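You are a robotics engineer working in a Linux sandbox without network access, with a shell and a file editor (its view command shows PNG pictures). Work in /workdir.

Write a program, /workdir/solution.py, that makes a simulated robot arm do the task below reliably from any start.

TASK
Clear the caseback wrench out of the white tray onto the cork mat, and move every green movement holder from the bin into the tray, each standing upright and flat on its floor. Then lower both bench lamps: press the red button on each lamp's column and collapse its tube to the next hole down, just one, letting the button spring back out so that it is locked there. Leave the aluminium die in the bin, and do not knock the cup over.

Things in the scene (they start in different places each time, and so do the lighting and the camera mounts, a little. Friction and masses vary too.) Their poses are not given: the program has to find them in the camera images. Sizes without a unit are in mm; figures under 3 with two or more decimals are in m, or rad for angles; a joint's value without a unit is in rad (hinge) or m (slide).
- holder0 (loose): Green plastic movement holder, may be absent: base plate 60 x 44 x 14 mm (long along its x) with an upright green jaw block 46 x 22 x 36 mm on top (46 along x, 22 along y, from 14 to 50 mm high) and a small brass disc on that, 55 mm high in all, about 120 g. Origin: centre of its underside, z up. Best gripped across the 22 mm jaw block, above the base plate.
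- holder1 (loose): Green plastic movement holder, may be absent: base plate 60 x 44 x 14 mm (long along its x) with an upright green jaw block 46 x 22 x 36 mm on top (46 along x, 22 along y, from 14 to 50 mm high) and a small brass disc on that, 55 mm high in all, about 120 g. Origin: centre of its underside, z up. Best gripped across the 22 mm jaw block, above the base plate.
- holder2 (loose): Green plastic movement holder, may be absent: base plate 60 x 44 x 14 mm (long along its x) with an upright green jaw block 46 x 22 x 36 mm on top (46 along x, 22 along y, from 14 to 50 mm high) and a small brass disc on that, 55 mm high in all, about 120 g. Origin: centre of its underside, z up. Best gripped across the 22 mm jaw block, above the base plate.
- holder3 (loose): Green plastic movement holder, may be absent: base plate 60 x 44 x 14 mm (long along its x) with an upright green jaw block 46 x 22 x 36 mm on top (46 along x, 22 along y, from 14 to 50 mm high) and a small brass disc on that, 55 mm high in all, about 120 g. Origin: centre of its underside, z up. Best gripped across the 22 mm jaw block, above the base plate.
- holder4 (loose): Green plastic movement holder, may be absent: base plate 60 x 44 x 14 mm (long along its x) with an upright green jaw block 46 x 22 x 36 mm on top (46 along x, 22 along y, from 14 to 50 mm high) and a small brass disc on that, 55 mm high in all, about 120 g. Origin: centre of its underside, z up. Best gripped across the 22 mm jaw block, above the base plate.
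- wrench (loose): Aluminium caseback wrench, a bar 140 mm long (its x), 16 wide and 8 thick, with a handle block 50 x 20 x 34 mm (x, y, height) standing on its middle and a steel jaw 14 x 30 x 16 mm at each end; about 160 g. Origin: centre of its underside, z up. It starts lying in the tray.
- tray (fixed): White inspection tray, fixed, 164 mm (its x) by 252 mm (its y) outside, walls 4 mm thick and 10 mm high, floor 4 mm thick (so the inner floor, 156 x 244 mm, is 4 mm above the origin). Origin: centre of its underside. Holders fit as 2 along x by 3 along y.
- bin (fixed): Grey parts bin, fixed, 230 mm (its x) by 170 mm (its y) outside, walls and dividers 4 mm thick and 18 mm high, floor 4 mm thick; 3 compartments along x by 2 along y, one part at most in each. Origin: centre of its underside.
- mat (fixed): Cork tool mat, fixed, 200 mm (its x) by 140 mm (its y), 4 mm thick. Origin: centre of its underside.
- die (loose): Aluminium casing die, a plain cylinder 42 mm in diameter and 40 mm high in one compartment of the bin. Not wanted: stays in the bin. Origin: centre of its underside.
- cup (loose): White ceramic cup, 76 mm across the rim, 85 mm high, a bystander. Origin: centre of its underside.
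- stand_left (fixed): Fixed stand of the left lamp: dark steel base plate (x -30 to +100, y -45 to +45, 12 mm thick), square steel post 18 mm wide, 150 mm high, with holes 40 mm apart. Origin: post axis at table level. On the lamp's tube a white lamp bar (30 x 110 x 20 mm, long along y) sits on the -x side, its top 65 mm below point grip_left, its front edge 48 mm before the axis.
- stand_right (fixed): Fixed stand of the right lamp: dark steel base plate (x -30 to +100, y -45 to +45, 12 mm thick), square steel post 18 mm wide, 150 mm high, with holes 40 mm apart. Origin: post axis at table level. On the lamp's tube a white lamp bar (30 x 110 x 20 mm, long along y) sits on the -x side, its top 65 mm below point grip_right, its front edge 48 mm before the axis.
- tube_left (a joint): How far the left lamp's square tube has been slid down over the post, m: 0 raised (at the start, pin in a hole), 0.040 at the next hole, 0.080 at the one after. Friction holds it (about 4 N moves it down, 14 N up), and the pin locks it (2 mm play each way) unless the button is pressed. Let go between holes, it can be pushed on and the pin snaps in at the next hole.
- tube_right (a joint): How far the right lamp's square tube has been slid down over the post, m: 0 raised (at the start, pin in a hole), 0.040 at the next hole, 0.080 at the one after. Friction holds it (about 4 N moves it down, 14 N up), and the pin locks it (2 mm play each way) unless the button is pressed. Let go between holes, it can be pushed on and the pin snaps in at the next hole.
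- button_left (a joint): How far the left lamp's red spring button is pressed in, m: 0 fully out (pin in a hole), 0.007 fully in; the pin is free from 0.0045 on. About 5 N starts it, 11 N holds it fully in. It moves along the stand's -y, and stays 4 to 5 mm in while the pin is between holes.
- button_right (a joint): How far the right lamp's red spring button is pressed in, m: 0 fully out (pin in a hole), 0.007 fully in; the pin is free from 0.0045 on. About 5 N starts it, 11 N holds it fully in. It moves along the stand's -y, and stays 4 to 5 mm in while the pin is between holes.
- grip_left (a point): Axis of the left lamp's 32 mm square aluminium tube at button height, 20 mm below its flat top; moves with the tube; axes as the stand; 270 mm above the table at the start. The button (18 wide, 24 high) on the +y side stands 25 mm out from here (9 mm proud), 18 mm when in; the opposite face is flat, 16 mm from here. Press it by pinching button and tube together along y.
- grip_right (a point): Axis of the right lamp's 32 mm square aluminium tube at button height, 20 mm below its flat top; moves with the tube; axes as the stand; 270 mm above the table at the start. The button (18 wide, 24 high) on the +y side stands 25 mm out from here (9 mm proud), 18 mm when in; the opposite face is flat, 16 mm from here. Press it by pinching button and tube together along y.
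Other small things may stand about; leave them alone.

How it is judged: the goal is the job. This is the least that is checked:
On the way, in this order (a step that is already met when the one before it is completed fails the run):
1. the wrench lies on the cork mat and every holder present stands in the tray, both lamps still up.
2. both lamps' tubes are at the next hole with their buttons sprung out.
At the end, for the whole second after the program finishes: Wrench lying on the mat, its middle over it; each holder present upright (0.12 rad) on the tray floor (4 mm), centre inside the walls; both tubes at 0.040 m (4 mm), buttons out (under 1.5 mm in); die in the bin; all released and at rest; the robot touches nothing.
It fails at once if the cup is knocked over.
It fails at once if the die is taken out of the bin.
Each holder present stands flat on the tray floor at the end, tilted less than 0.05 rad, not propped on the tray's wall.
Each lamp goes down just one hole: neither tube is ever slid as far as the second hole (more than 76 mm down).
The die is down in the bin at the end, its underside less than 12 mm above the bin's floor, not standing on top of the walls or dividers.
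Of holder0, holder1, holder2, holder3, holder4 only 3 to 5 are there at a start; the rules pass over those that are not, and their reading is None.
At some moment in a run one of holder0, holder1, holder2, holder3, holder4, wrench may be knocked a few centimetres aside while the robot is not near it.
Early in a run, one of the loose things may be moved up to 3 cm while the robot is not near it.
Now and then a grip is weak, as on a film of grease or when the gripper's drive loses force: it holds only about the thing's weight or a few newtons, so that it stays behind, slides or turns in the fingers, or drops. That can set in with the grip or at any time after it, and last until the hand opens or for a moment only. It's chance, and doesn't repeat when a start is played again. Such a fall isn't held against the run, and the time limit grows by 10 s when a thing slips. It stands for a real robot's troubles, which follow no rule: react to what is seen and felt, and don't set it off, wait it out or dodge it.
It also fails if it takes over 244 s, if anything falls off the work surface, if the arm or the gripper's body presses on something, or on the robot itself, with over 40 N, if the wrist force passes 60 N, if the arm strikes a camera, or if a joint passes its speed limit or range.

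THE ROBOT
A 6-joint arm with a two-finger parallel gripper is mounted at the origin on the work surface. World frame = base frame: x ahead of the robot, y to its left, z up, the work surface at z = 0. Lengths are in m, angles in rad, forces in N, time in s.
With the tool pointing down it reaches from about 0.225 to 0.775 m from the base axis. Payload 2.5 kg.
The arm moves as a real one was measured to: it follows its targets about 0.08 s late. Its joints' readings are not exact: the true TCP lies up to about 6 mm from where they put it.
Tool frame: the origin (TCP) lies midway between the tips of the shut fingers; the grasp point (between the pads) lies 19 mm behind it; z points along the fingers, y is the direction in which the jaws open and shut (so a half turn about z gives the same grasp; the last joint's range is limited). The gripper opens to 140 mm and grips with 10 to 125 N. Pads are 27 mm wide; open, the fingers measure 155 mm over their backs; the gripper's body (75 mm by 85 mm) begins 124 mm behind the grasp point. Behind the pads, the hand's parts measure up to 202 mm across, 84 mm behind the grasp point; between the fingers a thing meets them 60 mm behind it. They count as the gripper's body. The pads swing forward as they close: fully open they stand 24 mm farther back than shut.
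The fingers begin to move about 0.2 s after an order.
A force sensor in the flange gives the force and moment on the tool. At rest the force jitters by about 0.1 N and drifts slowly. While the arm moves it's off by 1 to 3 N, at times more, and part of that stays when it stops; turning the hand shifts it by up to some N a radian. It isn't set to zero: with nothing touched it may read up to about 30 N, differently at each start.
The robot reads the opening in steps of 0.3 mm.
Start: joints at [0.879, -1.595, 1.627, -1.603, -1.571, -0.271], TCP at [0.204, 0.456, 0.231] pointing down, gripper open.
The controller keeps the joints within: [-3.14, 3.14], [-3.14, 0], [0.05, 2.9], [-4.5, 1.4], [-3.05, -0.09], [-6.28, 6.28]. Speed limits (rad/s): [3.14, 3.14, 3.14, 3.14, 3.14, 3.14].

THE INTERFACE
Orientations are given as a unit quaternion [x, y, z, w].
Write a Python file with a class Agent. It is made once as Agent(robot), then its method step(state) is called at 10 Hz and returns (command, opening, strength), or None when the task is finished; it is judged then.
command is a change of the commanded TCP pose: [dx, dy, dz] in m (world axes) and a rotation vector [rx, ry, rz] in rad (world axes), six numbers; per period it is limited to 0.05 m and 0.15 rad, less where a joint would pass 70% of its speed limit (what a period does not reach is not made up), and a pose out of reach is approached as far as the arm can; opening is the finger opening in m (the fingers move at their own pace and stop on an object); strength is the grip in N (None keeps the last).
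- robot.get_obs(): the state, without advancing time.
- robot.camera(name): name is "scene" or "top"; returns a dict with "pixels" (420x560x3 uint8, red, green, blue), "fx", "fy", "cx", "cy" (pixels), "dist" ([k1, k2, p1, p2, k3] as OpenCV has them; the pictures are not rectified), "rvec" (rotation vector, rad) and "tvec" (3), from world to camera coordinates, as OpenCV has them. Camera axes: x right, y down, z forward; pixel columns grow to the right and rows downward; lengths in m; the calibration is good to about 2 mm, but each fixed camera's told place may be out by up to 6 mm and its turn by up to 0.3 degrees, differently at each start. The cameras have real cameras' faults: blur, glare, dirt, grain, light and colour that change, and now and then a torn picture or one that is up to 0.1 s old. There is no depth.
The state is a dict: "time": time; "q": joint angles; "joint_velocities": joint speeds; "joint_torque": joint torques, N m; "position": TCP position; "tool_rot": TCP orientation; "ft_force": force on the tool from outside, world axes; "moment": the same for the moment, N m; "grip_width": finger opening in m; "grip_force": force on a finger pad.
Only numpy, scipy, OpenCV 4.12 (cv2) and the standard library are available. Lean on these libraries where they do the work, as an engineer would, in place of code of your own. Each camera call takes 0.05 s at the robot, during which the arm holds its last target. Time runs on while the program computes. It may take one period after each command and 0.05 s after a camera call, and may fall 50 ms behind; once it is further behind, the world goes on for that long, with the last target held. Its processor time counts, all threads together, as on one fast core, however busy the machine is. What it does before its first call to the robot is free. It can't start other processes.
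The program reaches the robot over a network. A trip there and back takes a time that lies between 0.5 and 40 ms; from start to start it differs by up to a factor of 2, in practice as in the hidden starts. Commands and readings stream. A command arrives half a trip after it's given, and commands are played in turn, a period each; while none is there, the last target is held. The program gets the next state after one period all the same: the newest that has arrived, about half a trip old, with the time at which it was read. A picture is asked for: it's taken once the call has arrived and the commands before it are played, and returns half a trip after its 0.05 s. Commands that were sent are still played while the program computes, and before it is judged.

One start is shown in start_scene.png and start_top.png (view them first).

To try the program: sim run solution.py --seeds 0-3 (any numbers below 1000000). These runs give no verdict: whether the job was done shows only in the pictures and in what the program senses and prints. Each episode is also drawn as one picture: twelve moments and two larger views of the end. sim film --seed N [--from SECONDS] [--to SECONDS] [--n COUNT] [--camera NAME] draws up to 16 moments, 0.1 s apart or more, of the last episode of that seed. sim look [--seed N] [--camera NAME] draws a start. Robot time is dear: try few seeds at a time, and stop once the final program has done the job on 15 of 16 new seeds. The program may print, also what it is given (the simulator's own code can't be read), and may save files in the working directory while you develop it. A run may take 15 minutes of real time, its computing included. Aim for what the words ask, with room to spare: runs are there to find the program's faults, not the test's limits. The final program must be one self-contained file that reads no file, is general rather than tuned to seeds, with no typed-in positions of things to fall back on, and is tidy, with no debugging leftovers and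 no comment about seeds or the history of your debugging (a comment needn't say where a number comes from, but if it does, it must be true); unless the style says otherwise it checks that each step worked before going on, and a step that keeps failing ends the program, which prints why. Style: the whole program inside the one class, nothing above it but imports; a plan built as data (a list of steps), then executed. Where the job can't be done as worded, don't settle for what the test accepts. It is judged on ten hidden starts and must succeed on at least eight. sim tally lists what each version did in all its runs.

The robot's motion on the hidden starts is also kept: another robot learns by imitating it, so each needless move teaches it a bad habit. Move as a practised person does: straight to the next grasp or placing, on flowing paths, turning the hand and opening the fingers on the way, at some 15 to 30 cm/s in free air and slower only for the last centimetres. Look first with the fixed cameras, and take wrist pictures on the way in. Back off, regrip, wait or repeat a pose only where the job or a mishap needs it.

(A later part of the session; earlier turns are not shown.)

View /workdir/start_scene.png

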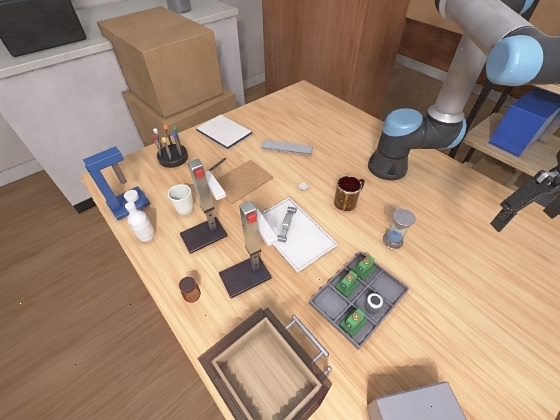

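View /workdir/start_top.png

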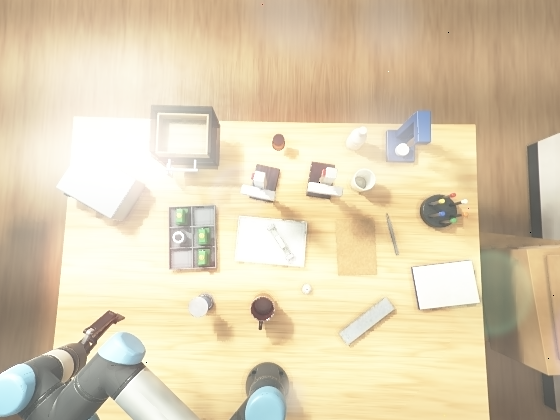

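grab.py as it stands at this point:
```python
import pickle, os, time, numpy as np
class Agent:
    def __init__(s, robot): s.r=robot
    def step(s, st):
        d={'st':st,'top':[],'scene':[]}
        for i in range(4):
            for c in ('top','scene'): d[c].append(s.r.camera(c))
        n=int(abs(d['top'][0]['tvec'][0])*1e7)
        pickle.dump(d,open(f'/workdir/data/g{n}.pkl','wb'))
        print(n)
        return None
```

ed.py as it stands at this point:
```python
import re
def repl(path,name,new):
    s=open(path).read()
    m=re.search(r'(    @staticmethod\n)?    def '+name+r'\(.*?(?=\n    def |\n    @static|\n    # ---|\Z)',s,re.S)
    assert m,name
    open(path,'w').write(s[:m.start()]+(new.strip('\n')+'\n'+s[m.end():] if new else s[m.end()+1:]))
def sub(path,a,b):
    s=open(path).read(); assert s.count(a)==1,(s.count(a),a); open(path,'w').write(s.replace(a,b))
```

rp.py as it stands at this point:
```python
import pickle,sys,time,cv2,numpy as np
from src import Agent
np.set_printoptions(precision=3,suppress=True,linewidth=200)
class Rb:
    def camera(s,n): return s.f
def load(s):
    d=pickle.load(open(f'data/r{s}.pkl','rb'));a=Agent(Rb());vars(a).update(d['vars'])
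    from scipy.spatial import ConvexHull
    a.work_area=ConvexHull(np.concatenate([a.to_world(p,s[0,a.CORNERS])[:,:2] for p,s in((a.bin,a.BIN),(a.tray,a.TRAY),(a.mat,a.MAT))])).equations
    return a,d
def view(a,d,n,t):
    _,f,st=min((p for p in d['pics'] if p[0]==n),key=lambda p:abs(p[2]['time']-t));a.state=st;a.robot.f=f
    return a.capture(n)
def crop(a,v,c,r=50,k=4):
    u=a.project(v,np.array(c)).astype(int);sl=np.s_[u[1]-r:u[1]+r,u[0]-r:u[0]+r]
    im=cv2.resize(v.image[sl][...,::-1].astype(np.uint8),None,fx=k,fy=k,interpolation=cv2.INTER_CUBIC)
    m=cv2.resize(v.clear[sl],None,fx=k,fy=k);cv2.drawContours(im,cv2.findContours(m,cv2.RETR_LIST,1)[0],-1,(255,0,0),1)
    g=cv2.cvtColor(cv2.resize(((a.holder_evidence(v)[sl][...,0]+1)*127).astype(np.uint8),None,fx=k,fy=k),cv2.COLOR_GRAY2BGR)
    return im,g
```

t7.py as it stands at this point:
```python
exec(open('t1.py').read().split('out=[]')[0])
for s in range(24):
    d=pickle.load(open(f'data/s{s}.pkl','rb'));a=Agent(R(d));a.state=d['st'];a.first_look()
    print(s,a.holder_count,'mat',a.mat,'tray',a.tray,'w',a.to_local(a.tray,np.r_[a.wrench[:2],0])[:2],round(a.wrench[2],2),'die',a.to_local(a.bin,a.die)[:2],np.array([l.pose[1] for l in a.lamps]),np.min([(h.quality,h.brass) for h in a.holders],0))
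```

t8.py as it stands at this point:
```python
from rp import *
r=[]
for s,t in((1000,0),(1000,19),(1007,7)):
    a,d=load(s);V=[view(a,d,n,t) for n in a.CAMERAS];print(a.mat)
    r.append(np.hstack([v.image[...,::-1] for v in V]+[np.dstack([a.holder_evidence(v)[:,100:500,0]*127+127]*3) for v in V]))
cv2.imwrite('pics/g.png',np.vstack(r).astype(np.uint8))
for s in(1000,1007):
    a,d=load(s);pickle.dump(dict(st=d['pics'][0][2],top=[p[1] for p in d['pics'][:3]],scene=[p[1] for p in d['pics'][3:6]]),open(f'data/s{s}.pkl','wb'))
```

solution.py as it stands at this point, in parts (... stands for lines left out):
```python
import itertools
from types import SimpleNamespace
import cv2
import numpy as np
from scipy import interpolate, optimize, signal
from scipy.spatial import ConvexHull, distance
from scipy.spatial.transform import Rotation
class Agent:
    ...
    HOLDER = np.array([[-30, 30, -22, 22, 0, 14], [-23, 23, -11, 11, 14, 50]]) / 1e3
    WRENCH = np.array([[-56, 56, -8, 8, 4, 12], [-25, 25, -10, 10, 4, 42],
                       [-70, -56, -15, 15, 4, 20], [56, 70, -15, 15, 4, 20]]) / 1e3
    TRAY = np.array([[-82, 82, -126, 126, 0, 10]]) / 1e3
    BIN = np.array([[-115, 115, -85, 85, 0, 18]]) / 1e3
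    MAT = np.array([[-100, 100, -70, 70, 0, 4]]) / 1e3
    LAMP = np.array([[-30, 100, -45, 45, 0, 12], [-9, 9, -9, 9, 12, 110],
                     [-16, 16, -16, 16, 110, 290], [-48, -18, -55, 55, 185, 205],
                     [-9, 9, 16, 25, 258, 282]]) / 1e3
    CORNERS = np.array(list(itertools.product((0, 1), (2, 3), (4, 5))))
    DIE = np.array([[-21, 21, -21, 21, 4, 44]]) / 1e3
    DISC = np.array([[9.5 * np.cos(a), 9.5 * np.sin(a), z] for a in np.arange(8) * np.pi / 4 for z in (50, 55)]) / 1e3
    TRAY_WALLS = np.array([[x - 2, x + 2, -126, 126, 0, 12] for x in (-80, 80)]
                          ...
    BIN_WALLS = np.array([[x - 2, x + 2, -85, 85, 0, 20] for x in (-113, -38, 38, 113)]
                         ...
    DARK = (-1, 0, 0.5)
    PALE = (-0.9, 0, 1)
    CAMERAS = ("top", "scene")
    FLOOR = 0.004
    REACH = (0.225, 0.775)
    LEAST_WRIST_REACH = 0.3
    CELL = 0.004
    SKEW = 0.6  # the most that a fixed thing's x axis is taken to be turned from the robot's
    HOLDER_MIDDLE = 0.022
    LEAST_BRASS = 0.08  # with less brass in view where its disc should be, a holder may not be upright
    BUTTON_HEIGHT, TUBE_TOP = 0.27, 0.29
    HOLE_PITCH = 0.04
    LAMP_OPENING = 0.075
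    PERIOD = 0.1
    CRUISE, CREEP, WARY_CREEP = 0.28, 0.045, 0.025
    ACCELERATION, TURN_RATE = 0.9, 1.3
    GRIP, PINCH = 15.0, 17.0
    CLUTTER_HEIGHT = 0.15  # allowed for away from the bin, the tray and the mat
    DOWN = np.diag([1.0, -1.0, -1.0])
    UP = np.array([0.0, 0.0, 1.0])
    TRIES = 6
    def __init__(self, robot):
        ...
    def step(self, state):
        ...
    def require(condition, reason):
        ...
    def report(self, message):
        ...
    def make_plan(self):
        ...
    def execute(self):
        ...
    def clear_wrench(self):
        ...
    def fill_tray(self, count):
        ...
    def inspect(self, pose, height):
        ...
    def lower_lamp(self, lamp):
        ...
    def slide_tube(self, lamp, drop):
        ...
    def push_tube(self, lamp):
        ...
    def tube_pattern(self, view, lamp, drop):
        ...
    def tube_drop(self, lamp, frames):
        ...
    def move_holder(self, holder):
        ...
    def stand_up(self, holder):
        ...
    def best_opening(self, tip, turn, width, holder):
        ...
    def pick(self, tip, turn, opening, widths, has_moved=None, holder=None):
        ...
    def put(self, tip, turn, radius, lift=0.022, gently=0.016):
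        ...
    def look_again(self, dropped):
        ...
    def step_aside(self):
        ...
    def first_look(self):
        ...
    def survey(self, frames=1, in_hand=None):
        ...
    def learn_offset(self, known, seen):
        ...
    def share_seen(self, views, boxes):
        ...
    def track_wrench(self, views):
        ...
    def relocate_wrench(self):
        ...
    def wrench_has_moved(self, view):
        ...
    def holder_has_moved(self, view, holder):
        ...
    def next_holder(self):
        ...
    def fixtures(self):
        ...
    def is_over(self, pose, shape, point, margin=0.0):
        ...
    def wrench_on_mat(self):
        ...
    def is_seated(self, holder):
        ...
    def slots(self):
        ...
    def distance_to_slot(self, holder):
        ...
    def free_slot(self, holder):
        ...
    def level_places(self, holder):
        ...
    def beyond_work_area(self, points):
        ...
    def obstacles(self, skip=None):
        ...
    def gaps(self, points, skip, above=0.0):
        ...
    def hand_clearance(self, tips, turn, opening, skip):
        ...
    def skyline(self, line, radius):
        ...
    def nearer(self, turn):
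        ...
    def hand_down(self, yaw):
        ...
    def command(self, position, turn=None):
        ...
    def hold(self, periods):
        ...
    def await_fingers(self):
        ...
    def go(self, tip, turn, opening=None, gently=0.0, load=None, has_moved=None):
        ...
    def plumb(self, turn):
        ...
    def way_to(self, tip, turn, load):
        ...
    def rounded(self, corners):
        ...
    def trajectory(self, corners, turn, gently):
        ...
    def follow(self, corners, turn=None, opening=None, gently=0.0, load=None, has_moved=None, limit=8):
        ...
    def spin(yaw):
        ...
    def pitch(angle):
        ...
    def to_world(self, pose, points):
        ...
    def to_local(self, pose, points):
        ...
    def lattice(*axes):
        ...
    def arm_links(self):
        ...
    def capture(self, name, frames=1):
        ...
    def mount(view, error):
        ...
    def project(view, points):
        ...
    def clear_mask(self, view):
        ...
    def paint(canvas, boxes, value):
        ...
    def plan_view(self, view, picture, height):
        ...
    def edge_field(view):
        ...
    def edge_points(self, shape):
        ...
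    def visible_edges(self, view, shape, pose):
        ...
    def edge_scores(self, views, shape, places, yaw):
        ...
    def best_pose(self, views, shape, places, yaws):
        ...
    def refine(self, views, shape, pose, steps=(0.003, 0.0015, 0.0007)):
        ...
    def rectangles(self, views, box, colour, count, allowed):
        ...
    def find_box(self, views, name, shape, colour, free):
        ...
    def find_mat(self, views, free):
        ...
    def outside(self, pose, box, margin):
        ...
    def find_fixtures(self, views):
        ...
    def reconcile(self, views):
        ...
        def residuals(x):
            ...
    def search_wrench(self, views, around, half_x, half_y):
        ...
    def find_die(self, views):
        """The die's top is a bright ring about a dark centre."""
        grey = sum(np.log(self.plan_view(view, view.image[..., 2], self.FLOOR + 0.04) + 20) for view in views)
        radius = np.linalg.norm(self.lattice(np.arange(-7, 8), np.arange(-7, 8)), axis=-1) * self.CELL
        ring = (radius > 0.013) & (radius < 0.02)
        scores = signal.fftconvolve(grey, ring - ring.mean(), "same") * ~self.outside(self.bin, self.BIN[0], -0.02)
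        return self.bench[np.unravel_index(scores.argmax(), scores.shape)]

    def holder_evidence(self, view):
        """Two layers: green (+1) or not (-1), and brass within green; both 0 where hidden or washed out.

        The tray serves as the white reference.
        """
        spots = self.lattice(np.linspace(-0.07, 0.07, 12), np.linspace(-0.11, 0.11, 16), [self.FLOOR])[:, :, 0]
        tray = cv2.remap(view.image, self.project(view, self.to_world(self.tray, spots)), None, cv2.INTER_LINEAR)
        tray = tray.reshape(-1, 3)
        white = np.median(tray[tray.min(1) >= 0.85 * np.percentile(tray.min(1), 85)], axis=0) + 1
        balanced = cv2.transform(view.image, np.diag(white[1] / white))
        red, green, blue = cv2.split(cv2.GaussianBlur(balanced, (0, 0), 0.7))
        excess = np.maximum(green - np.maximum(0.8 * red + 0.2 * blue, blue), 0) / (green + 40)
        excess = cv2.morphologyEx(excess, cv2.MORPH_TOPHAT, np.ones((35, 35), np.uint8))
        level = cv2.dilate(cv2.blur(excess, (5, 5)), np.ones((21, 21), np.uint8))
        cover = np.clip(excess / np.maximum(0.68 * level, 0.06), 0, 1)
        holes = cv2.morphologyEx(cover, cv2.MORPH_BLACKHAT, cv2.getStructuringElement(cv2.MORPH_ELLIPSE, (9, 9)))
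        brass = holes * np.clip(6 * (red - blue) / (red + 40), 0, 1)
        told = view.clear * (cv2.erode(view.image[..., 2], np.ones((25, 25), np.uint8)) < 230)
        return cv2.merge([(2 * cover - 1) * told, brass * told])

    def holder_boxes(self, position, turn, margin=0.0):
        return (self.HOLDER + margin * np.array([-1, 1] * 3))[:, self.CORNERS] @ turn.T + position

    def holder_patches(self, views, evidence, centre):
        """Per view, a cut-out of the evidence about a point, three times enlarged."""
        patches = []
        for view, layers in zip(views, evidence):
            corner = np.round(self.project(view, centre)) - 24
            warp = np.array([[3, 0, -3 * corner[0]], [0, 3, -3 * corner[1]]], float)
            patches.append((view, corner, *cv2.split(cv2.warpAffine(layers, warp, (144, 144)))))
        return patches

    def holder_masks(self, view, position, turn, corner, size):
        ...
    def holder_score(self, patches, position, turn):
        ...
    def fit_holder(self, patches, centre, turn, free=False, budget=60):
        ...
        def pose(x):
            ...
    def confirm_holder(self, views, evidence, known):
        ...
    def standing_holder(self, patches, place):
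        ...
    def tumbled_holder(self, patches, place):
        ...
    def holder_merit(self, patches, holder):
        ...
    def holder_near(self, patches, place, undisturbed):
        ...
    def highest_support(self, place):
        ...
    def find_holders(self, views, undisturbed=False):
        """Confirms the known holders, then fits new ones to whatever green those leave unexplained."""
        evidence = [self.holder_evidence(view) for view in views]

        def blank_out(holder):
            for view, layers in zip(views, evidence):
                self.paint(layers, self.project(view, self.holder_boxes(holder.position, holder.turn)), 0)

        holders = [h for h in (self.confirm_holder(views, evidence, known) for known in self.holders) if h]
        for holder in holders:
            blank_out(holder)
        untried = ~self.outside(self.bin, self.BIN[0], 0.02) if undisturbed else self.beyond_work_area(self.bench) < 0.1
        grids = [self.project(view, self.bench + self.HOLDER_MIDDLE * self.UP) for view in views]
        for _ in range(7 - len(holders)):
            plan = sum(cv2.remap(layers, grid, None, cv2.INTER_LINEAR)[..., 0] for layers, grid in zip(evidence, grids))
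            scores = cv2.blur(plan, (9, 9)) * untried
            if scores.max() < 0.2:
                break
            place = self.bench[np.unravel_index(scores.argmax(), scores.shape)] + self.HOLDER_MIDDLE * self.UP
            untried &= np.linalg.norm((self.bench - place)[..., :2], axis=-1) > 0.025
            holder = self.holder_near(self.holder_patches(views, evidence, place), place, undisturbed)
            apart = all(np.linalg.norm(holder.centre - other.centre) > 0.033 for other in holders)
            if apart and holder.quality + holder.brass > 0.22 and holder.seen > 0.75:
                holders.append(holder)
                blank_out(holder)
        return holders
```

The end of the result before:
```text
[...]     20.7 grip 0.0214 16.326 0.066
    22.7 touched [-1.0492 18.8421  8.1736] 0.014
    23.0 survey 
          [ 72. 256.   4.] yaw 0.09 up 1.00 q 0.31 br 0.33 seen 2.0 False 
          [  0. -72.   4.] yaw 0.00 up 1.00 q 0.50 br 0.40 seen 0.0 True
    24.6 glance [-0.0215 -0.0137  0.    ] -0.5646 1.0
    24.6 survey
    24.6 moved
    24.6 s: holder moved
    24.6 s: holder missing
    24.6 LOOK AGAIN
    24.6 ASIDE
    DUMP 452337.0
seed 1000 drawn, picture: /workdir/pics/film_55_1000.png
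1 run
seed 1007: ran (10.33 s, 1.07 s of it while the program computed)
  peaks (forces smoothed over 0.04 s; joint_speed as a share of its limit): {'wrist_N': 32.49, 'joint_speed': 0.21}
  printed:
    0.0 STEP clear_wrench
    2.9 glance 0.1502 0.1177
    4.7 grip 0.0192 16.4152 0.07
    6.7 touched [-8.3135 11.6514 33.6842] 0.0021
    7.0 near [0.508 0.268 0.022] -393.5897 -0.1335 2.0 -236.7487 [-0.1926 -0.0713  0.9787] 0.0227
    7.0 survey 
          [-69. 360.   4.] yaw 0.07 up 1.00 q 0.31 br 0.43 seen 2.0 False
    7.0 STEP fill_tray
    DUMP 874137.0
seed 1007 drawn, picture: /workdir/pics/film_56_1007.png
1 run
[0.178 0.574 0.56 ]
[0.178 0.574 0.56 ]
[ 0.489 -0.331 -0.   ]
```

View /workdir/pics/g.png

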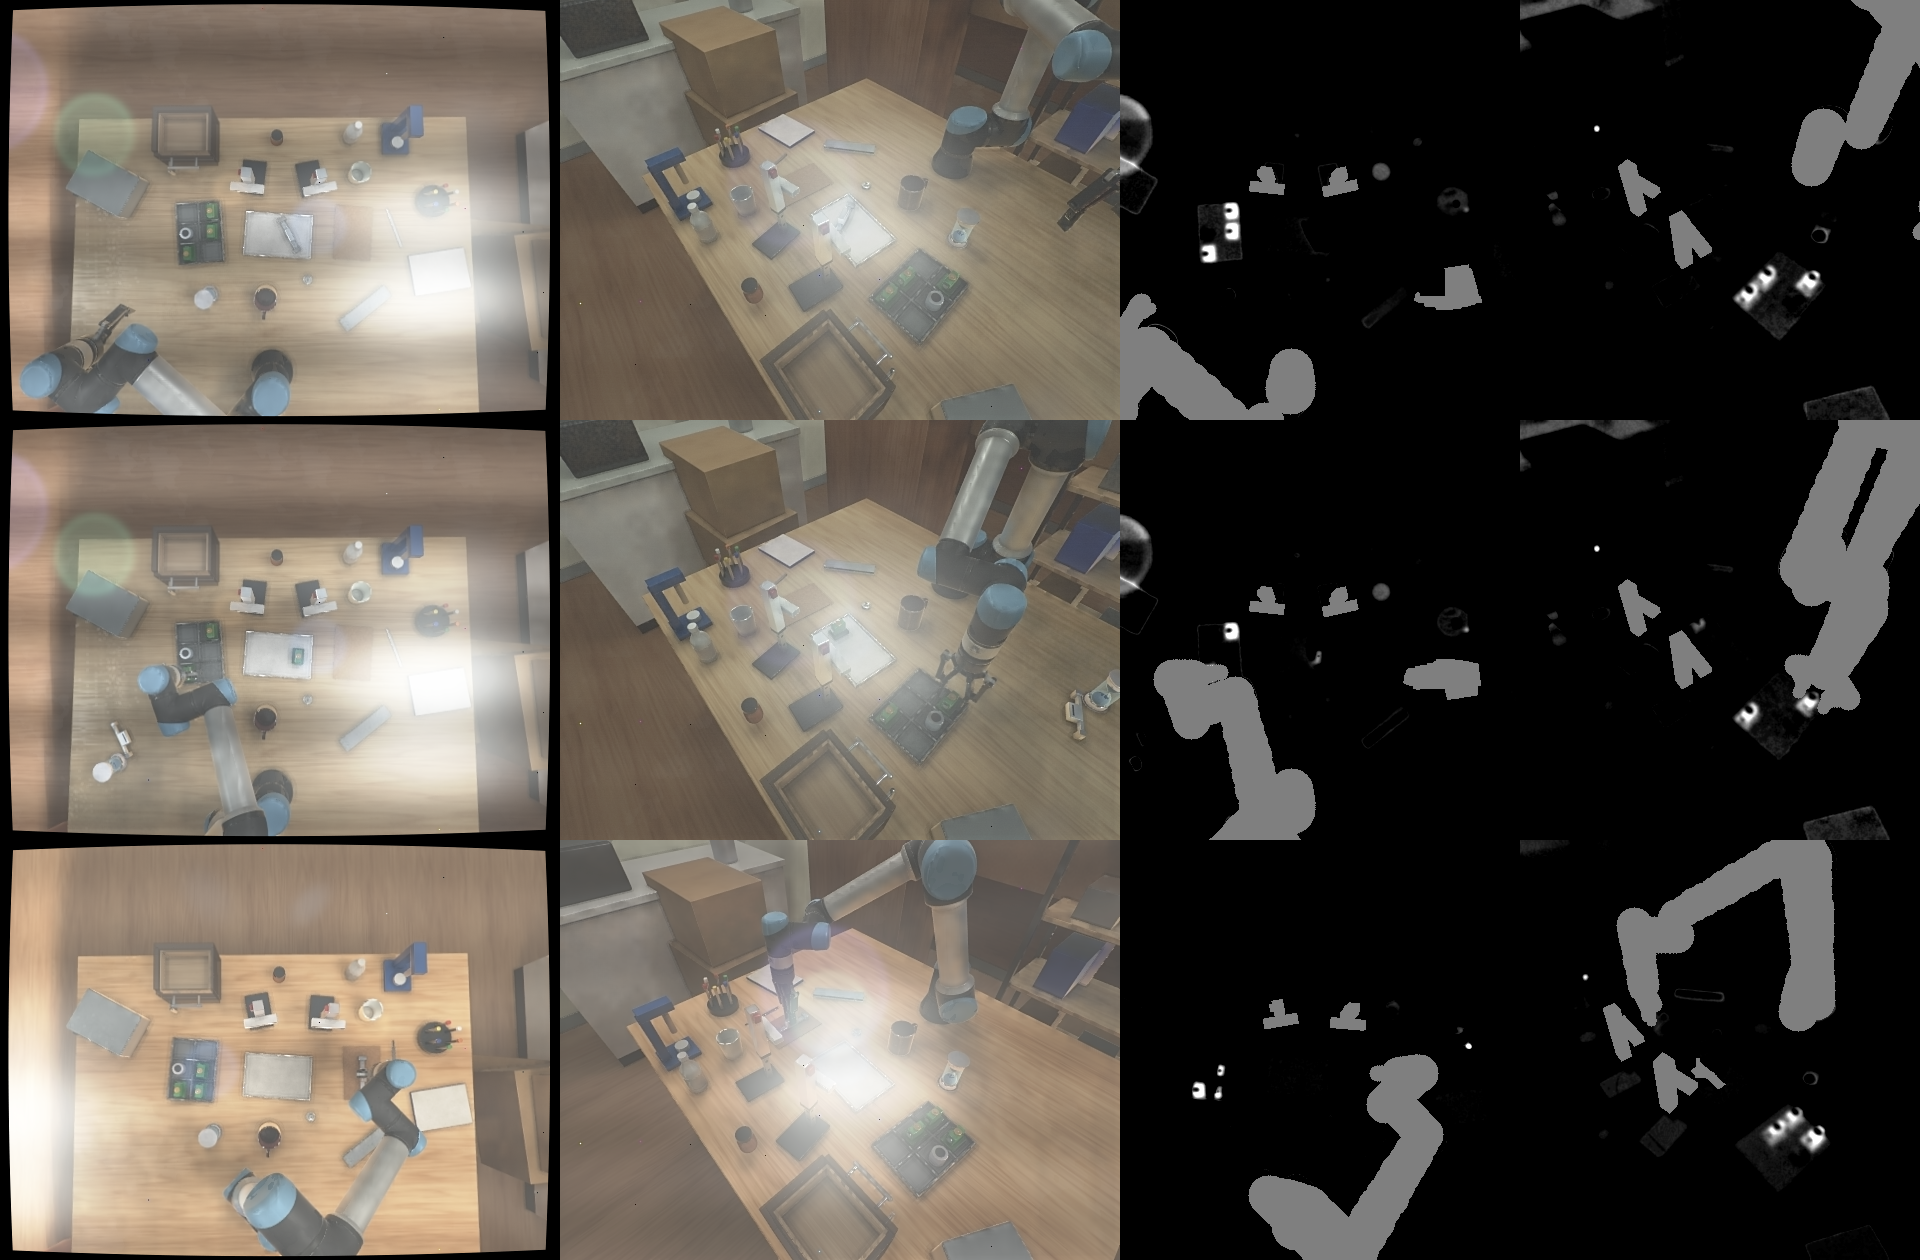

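```bash
cd /workdir; sed -i 's/range(4)/range(3)/' grab.py; for r in 24-39 40-55 56-71; do sim run grab.py --seeds $r > o.txt; python3 - <<'E'
import re,os
for s,k in re.findall(r'seed (\d+): ran.*?printed:\s+(\d+)',open('o.txt').read(),re.S): os.rename(f'data/g{k}.pkl',f'data/s{s}.pkl')
E
done; cp data/r1000.pkl data/rg0.pkl; cp data/r1007.pkl data/rg7.pkl
cat > t7.py <<'E'
exec(open('t1.py').read().split('out=[]')[0])
from multiprocessing import Pool
def f(s):
    d=pickle.load(open(f'data/s{s}.pkl','rb'));a=Agent(R(d));a.state=d['st']
    try: a.first_look()
    except RuntimeError as e: return f'{s} FAIL {e}'
    w=a.to_local(a.tray,np.r_[a.wrench[:2],0])[:2];H=np.array([a.to_local(a.bin,p)[:2] for p in [h.position for h in a.holders]+[a.die]])
    cell=np.c_[np.round(H[:,0]/.075)*.075,np.sign(H[:,1])*.0415];yaw=max(abs((np.arctan2(h.turn[1,0],h.turn[0,0])-a.bin[2]+1.57)%np.pi-1.57) for h in a.holders)
    q=np.min([(h.quality,h.brass) for h in a.holders],0);L=np.array([l.pose for l in a.lamps])
    bad=[n for n,b in dict(mat=(abs(a.mat-[.5,-.31,0])>[.04,.03,.2]).any(),tray=(abs(a.tray-[.495,-.025,0])>[.025,.035,.15]).any(),w=abs(w[0])>.01 or abs(w[1])>.07,
      hold=(abs(H-cell)>[.007,.014])[:-1].any() or len(np.unique(cell,axis=0))<len(H) or len(H)<4 or yaw>.22,lamp=(abs(L-[[.685,-.16,0],[.685,.05,0]])>[.025,.04,.3]).any(),q=q[0]<.4 or q[1]<.2).items() if b]
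    return f'{s} {bad} n{a.holder_count} mat{a.mat} w{w} {a.wrench[2]:.2f} {a.wrench_contrast:.2f} q{q} yaw {yaw:.2f}' if bad else f'{s}:{a.holder_count}'
o=Pool(4).map(f,[*range(72),1000,1007]);print(*[x for x in o if ':' in x]);print(*[x for x in o if ':' not in x],sep='\n')
E
OPENBLAS_NUM_THREADS=1 python3 t7.py
```

```text
0:4 1:4 2:3 3:3 4:4 5:5 6:4 7:4 8:5 9:4 10:3 11:3 12:4 13:3 14:5 15:3 16:3 17:3 18:4 19:4 20:4 23:4 24:4 25:5 26:3 27:3 28:4 30:3 31:5 32:3 33:4 34:4 35:3 36:5 37:4 38:4 39:5 40:4 41:5 42:4 44:4 45:4 46:5 47:4 48:5 49:4 50:3 51:5 52:3 53:3 54:4 55:4 57:3 58:3 59:4 60:4 61:5 62:3 63:5 64:4 65:5 66:3 67:3 68:3 69:3 70:3 71:5
21 ['q'] n3 mat[ 0.53  -0.308  0.04 ] w[0.005 0.021] 3.14 0.25 q[0.271 0.295] yaw 0.07
22 ['q'] n4 mat[ 0.471 -0.314 -0.14 ] w[-0.001 -0.034] 0.65 0.41 q[0.187 0.34 ] yaw 0.05
29 ['q'] n3 mat[ 0.474 -0.32   0.06 ] w[ 0.003 -0.021] 0.33 0.21 q[0.039 0.245] yaw 0.14
43 ['mat'] n3 mat[ 0.564 -0.306  0.1  ] w[-0.     0.052] 1.11 0.24 q[0.516 0.386] yaw 0.06
56 ['tray'] n5 mat[ 0.51  -0.327  0.02 ] w[0.    0.011] 0.40 0.20 q[0.527 0.257] yaw 0.08
1000 ['mat', 'q'] n3 mat[0.178 0.574 0.56 ] w[ 0.003 -0.043] 0.45 0.21 q[0.39  0.293] yaw 0.06
1007 ['hold', 'q'] n1 mat[ 0.489 -0.331 -0.   ] w[0.006 0.021] 0.46 0.12 q[0.33  0.423] yaw 0.09
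```

```bash
cd /workdir; cp src.py src_v1.py; cat > e17.py <<'E'
from ed import *
P='src.py'
repl(P,'holder_evidence','''
    def holder_evidence(self, view):
        """Two layers: green (+1) or not (-1), and brass within green; both 0 where hidden or washed out.

        Colour is measured against the local background, so that glare and flares cancel out.
        """
        area = self.project(view, self.bench[::4, ::4][self.beyond_work_area(self.bench[::4, ::4]) < 0.13])
        left, top, width, height = cv2.boundingRect(area.clip(0))
        window = np.s_[top:top + height, left:left + width]
        red, green, blue = cv2.split(cv2.GaussianBlur(view.image[window], (0, 0), 0.7))

        def above_background(channel, size):
            ball = cv2.getStructuringElement(cv2.MORPH_ELLIPSE, (size, size))
            return np.maximum(channel - cv2.morphologyEx(cv2.blur(channel, (3, 3)), cv2.MORPH_OPEN, ball), 0)

        yellow = above_background(red - blue, 13)
        excess = above_background(green - 0.62 * red - 0.38 * blue, 31)
        level = cv2.dilate(cv2.blur(excess, (5, 5)), np.ones((19, 19), np.uint8))
        level = np.maximum(level, max(5 + 4 * np.median(excess), 0.2 * (level * view.clear[window]).max()))
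        cover = np.clip((excess - 0.3 * yellow) / (0.7 * level), 0, 1)
        holes = cv2.morphologyEx(cover, cv2.MORPH_BLACKHAT, cv2.getStructuringElement(cv2.MORPH_ELLIPSE, (9, 9)))
        brass = holes * np.clip(yellow / (0.5 * level), 0, 1)
        told = view.clear[window] * (cv2.erode(blue, np.ones((25, 25), np.uint8)) < 235)
        layers = np.zeros((*view.clear.shape, 2), np.float32)
        layers[window] = np.dstack([2 * cover - 1, brass]) * told[..., None]
        return layers
''')
E
python3 e17.py; cat > t8.py <<'E'
from rp import *
exec(open('t1.py').read().split('out=[]')[0])
r=[]
def row(a,V):
    o=[]
    for v,(x,y) in zip(V,((160,185),(250,190))):
        t=time.process_time();e=a.holder_evidence(v);t=time.process_time()-t
        sl=np.s_[y:y+165,x:x+170];g=e[sl][...,0]*127+127
        o+=[v.image[sl][...,::-1],np.dstack([g,g,np.maximum(g,255*e[sl][...,1])])]
    return np.hstack(o)
for s,t in(('g0',19),('g7',7),(0,49),(11,35),('mess',99),('lie6',18.5)):
    a,d=load(s);r.append(row(a,[view(a,d,n,t) for n in a.CAMERAS]))
for s in (21,22,29,56):
    d=pickle.load(open(f'data/s{s}.pkl','rb'));a=Agent(R(d));a.state=d['st'];a.first_look();r.append(row(a,[a.capture(n,3) for n in a.CAMERAS]));print(a.tray)
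cv2.imwrite('pics/g.png',cv2.resize(np.vstack([np.hstack(r[i:i+2]) for i in range(0,10,2)]).astype(np.uint8),None,fx=1.5,fy=1.5))
E
python3 t8.py; OPENBLAS_NUM_THREADS=1 python3 t7.py
```

View /workdir/pics/g.png

```text
[ 0.505 -0.02  -0.097]
[ 0.487 -0.047  0.035]
[ 0.485 -0.03  -0.06 ]
[ 0.505 -0.06   0.053]
0:4 1:4 2:3 3:3 4:4 5:5 6:4 8:5 9:4 10:3 11:3 12:4 13:3 14:5 15:3 16:3 17:3 18:4 19:4 20:4 21:3 24:4 25:5 26:3 27:3 28:4 29:3 31:5 32:3 33:4 34:4 35:3 36:5 37:4 38:4 39:5 40:4 41:5 42:4 44:4 45:4 46:5 49:4 50:3 51:5 52:3 53:3 54:4 55:4 57:3 58:3 59:4 60:4 61:5 62:3 63:5 64:4 65:5 66:3 67:3 68:3 69:3 70:3 71:5
7 ['q'] n4 mat[ 0.516 -0.314 -0.08 ] w[-0.003 -0.04 ] 0.06 0.24 q[0.37  0.485] yaw 0.10
22 ['q'] n4 mat[ 0.471 -0.314 -0.14 ] w[-0.001 -0.034] 0.65 0.41 q[0.349 0.35 ] yaw 0.09
23 ['hold', 'q'] n5 mat[ 0.509 -0.315 -0.04 ] w[-0.001  0.02 ] 0.84 0.39 q[0.529 0.001] yaw 1.55
30 ['hold', 'q'] n4 mat[ 0.49  -0.315  0.03 ] w[-0.002  0.012] 1.09 0.51 q[0.388 0.027] yaw 0.82
43 ['mat'] n3 mat[ 0.564 -0.306  0.1  ] w[-0.     0.052] 1.11 0.24 q[0.478 0.52 ] yaw 0.03
47 ['q'] n4 mat[ 0.503 -0.322  0.08 ] w[-0.005 -0.053] 3.24 0.27 q[0.395 0.547] yaw 0.07
48 ['q'] n5 mat[ 0.524 -0.324 -0.13 ] w[-0.002  0.033] 0.63 0.29 q[0.37  0.463] yaw 0.13
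56 ['tray', 'q'] n5 mat[ 0.51  -0.327  0.02 ] w[0.    0.011] 0.40 0.20 q[0.363 0.404] yaw 0.06
1000 ['mat', 'q'] n3 mat[0.178 0.574 0.56 ] w[ 0.003 -0.043] 0.45 0.21 q[0.349 0.614] yaw 0.08
1007 ['q'] n3 mat[ 0.489 -0.331 -0.   ] w[0.006 0.021] 0.46 0.12 q[0.383 0.523] yaw 0.09
```

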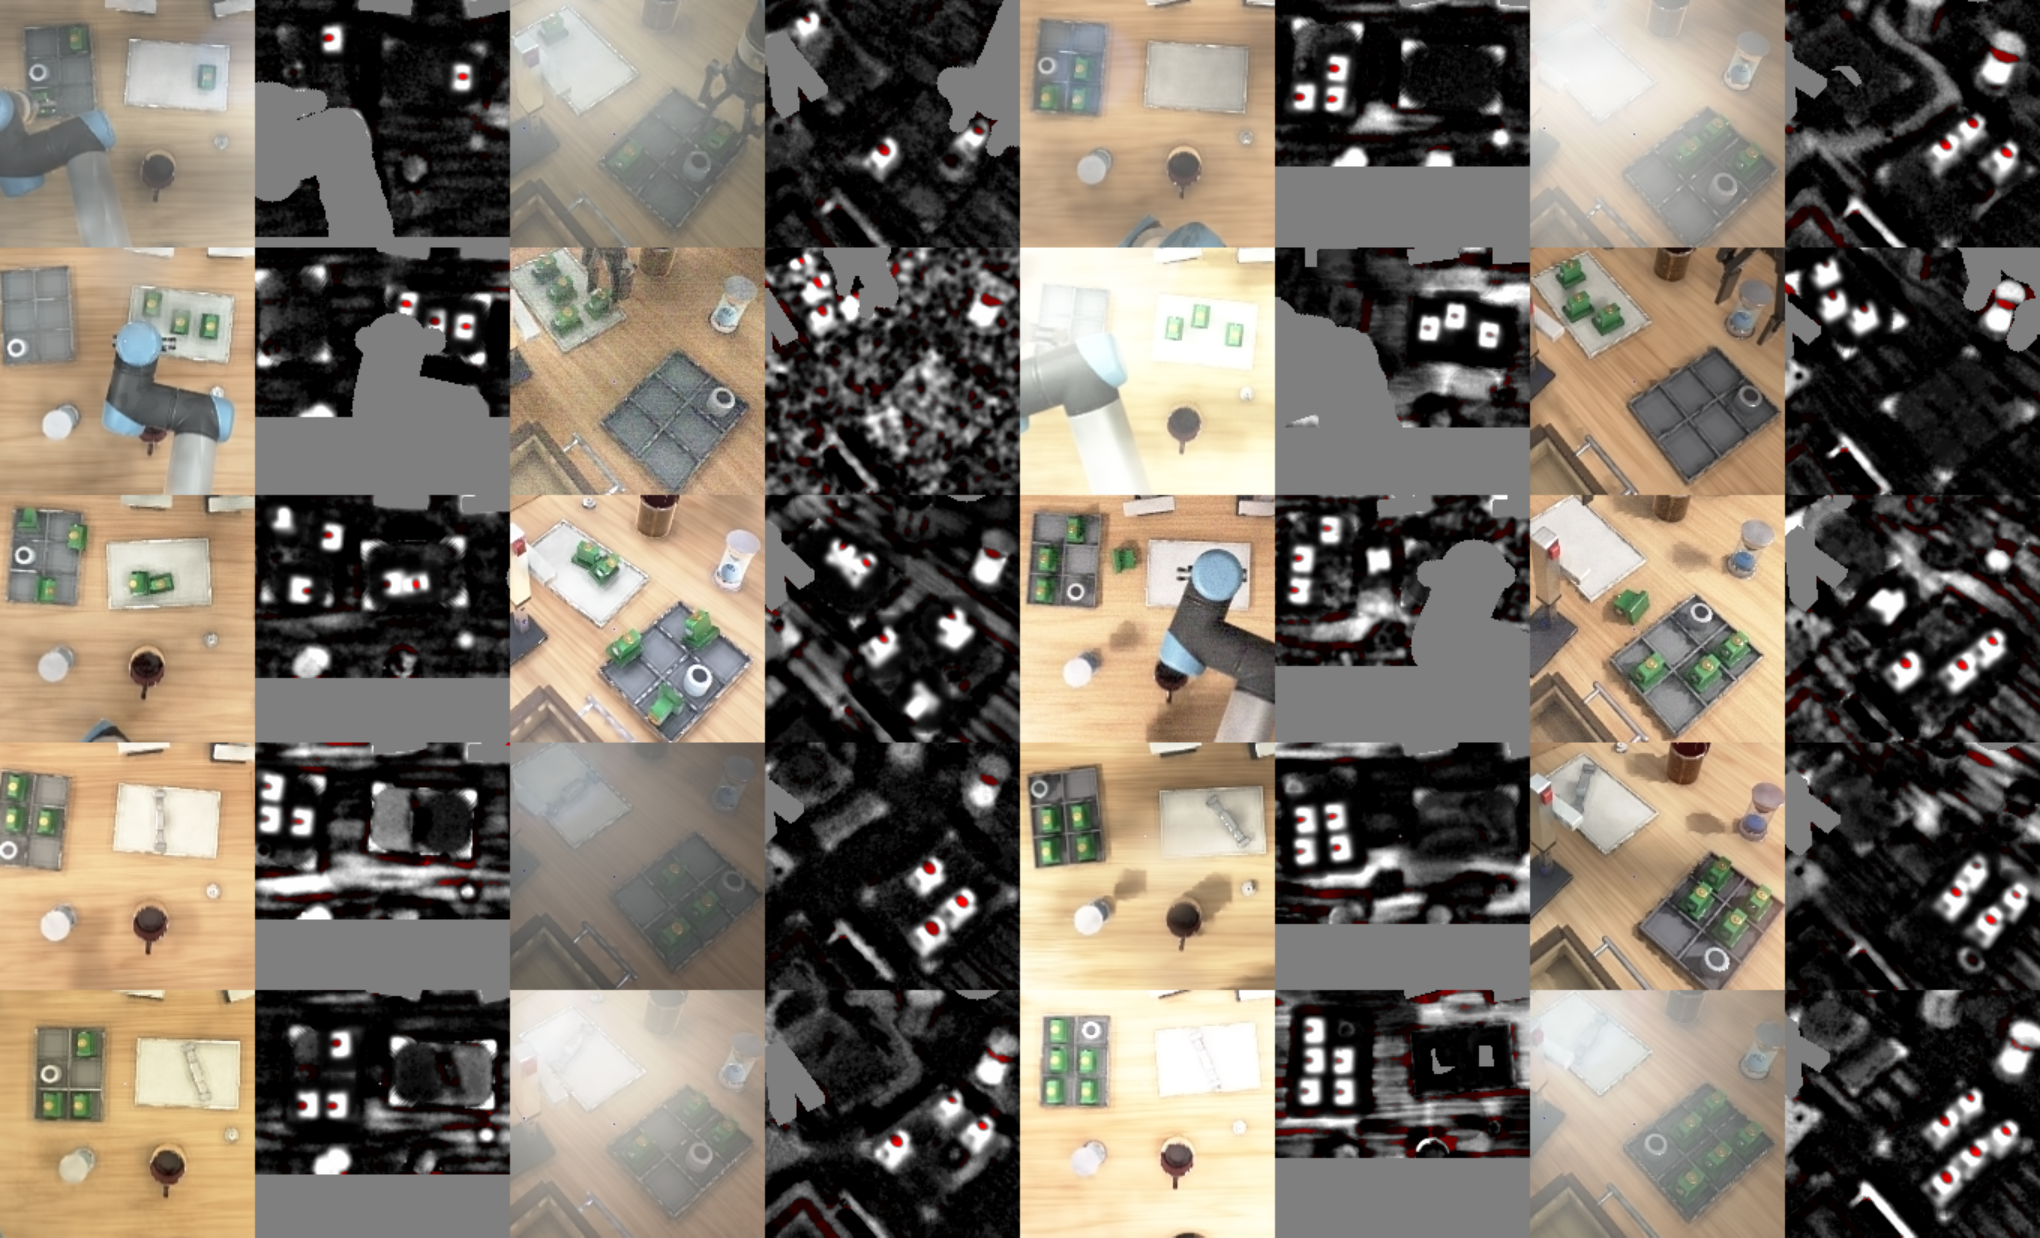

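```bash
cd /workdir; cat > e18.py <<'E'
from ed import *
P='src.py'
s=open(P).read(); i=s.index('        def above_background'); j=s.index('        told = view.clear[window]')
open(P,'w').write(s[:i]+'''        def square(size):
            return np.ones((size, size), np.uint8)

        def above_background(channel, size):
            return np.maximum(channel - cv2.morphologyEx(cv2.blur(channel, (5, 5)), cv2.MORPH_OPEN, square(size)), 0)

        # Green is judged against the mix of red and blue that makes wood and grey look alike.
        rise, run = (np.diff(part[::8, ::8]).ravel() for part in (green - blue, red - blue))
        steep = np.abs(run).argsort()[-len(run) // 8:]
        mix = np.clip(np.median(rise[steep] / (run[steep] + 1e-6)), 0.4, 0.8)
        contrast = cv2.blur(cv2.dilate(cv2.morphologyEx(red, cv2.MORPH_GRADIENT, square(5)), square(41)), (21, 21))
        darkest = cv2.blur(cv2.erode(green, square(25)), (15, 15))
        scale = np.maximum(green - darkest, 0) + 0.7 * np.maximum(contrast, 0.4 * np.median(contrast)) + 10
        yellow = above_background(red - blue, 9) / scale
        excess = above_background(green - mix * red - (1 - mix) * blue, 29) / scale
        level = np.maximum(cv2.dilate(cv2.blur(excess, (5, 5)), square(19)), 0.14)
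        self.lv=cv2.blur(excess, (5, 5)) #DBG
        cover = np.clip((excess - 0.25 * yellow) / (0.72 * level), 0, 1)
        holes = cv2.morphologyEx(cover, cv2.MORPH_BLACKHAT, cv2.getStructuringElement(cv2.MORPH_ELLIPSE, (9, 9)))
        brass = holes * np.clip(yellow / (0.4 * level), 0, 1)
'''+s[j:].replace('np.ones((25, 25), np.uint8)','square(25)'))
sub(P,"self.beyond_work_area(self.bench) < 0.1\n","self.beyond_work_area(self.bench) < 0.05\n")
E
python3 e18.py; sed -i 's/t=time.process_time()-t$/print(round(time.process_time()-t,3),a.lv.max().round(2),end="; ")/' t8.py; python3 t8.py; OPENBLAS_NUM_THREADS=1 python3 t7.py
```

View /workdir/pics/g.png

```text
0.007 0.19; 0.01 0.19; 0.005 0.23; 0.011 0.2; 0.005 0.2; 0.009 0.19; 0.005 0.37; 0.009 0.31; 0.005 0.32; 0.008 0.33; 0.005 0.31; 0.009 0.33; 0.005 0.24; 0.01 0.17; [ 0.505 -0.02  -0.097]
0.005 0.23; 0.008 0.24; [ 0.487 -0.047  0.035]
0.005 0.26; 0.008 0.16; [ 0.485 -0.03  -0.06 ]
0.004 0.32; 0.009 0.23; [ 0.505 -0.06   0.053]
0:4 1:4 2:3 3:3 4:4 5:5 6:4 7:4 8:5 9:4 10:3 11:3 12:4 13:3 14:5 15:3 16:3 17:3 18:4 19:4 20:4 21:3 22:4 23:4 24:4 25:5 26:3 27:3 28:4 29:3 30:3 32:3 33:4 34:4 35:3 36:5 37:4 38:4 39:5 40:4 41:5 42:4 44:4 45:4 47:4 48:5 49:4 50:3 51:5 52:3 53:3 54:4 55:4 57:3 58:3 59:4 60:4 61:5 62:3 63:5 64:4 65:5 66:3 67:3 68:3 69:3 70:3 71:5 1007:3
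31 ['hold', 'q'] n6 mat[ 0.53  -0.326  0.12 ] w[-0.001  0.004] 0.70 0.29 q[0.547 0.006] yaw 0.16
43 ['mat'] n3 mat[ 0.564 -0.306  0.1  ] w[-0.     0.052] 1.11 0.24 q[0.579 0.366] yaw 0.04
46 ['hold', 'q'] n6 mat[ 0.503 -0.308 -0.   ] w[0.004 0.044] 0.34 0.26 q[0.517 0.002] yaw 0.17
56 ['tray'] n5 mat[ 0.51  -0.327  0.02 ] w[0.    0.011] 0.40 0.20 q[0.544 0.3  ] yaw 0.07
1000 ['mat'] n3 mat[0.178 0.574 0.56 ] w[ 0.003 -0.043] 0.45 0.21 q[0.458 0.555] yaw 0.06
```

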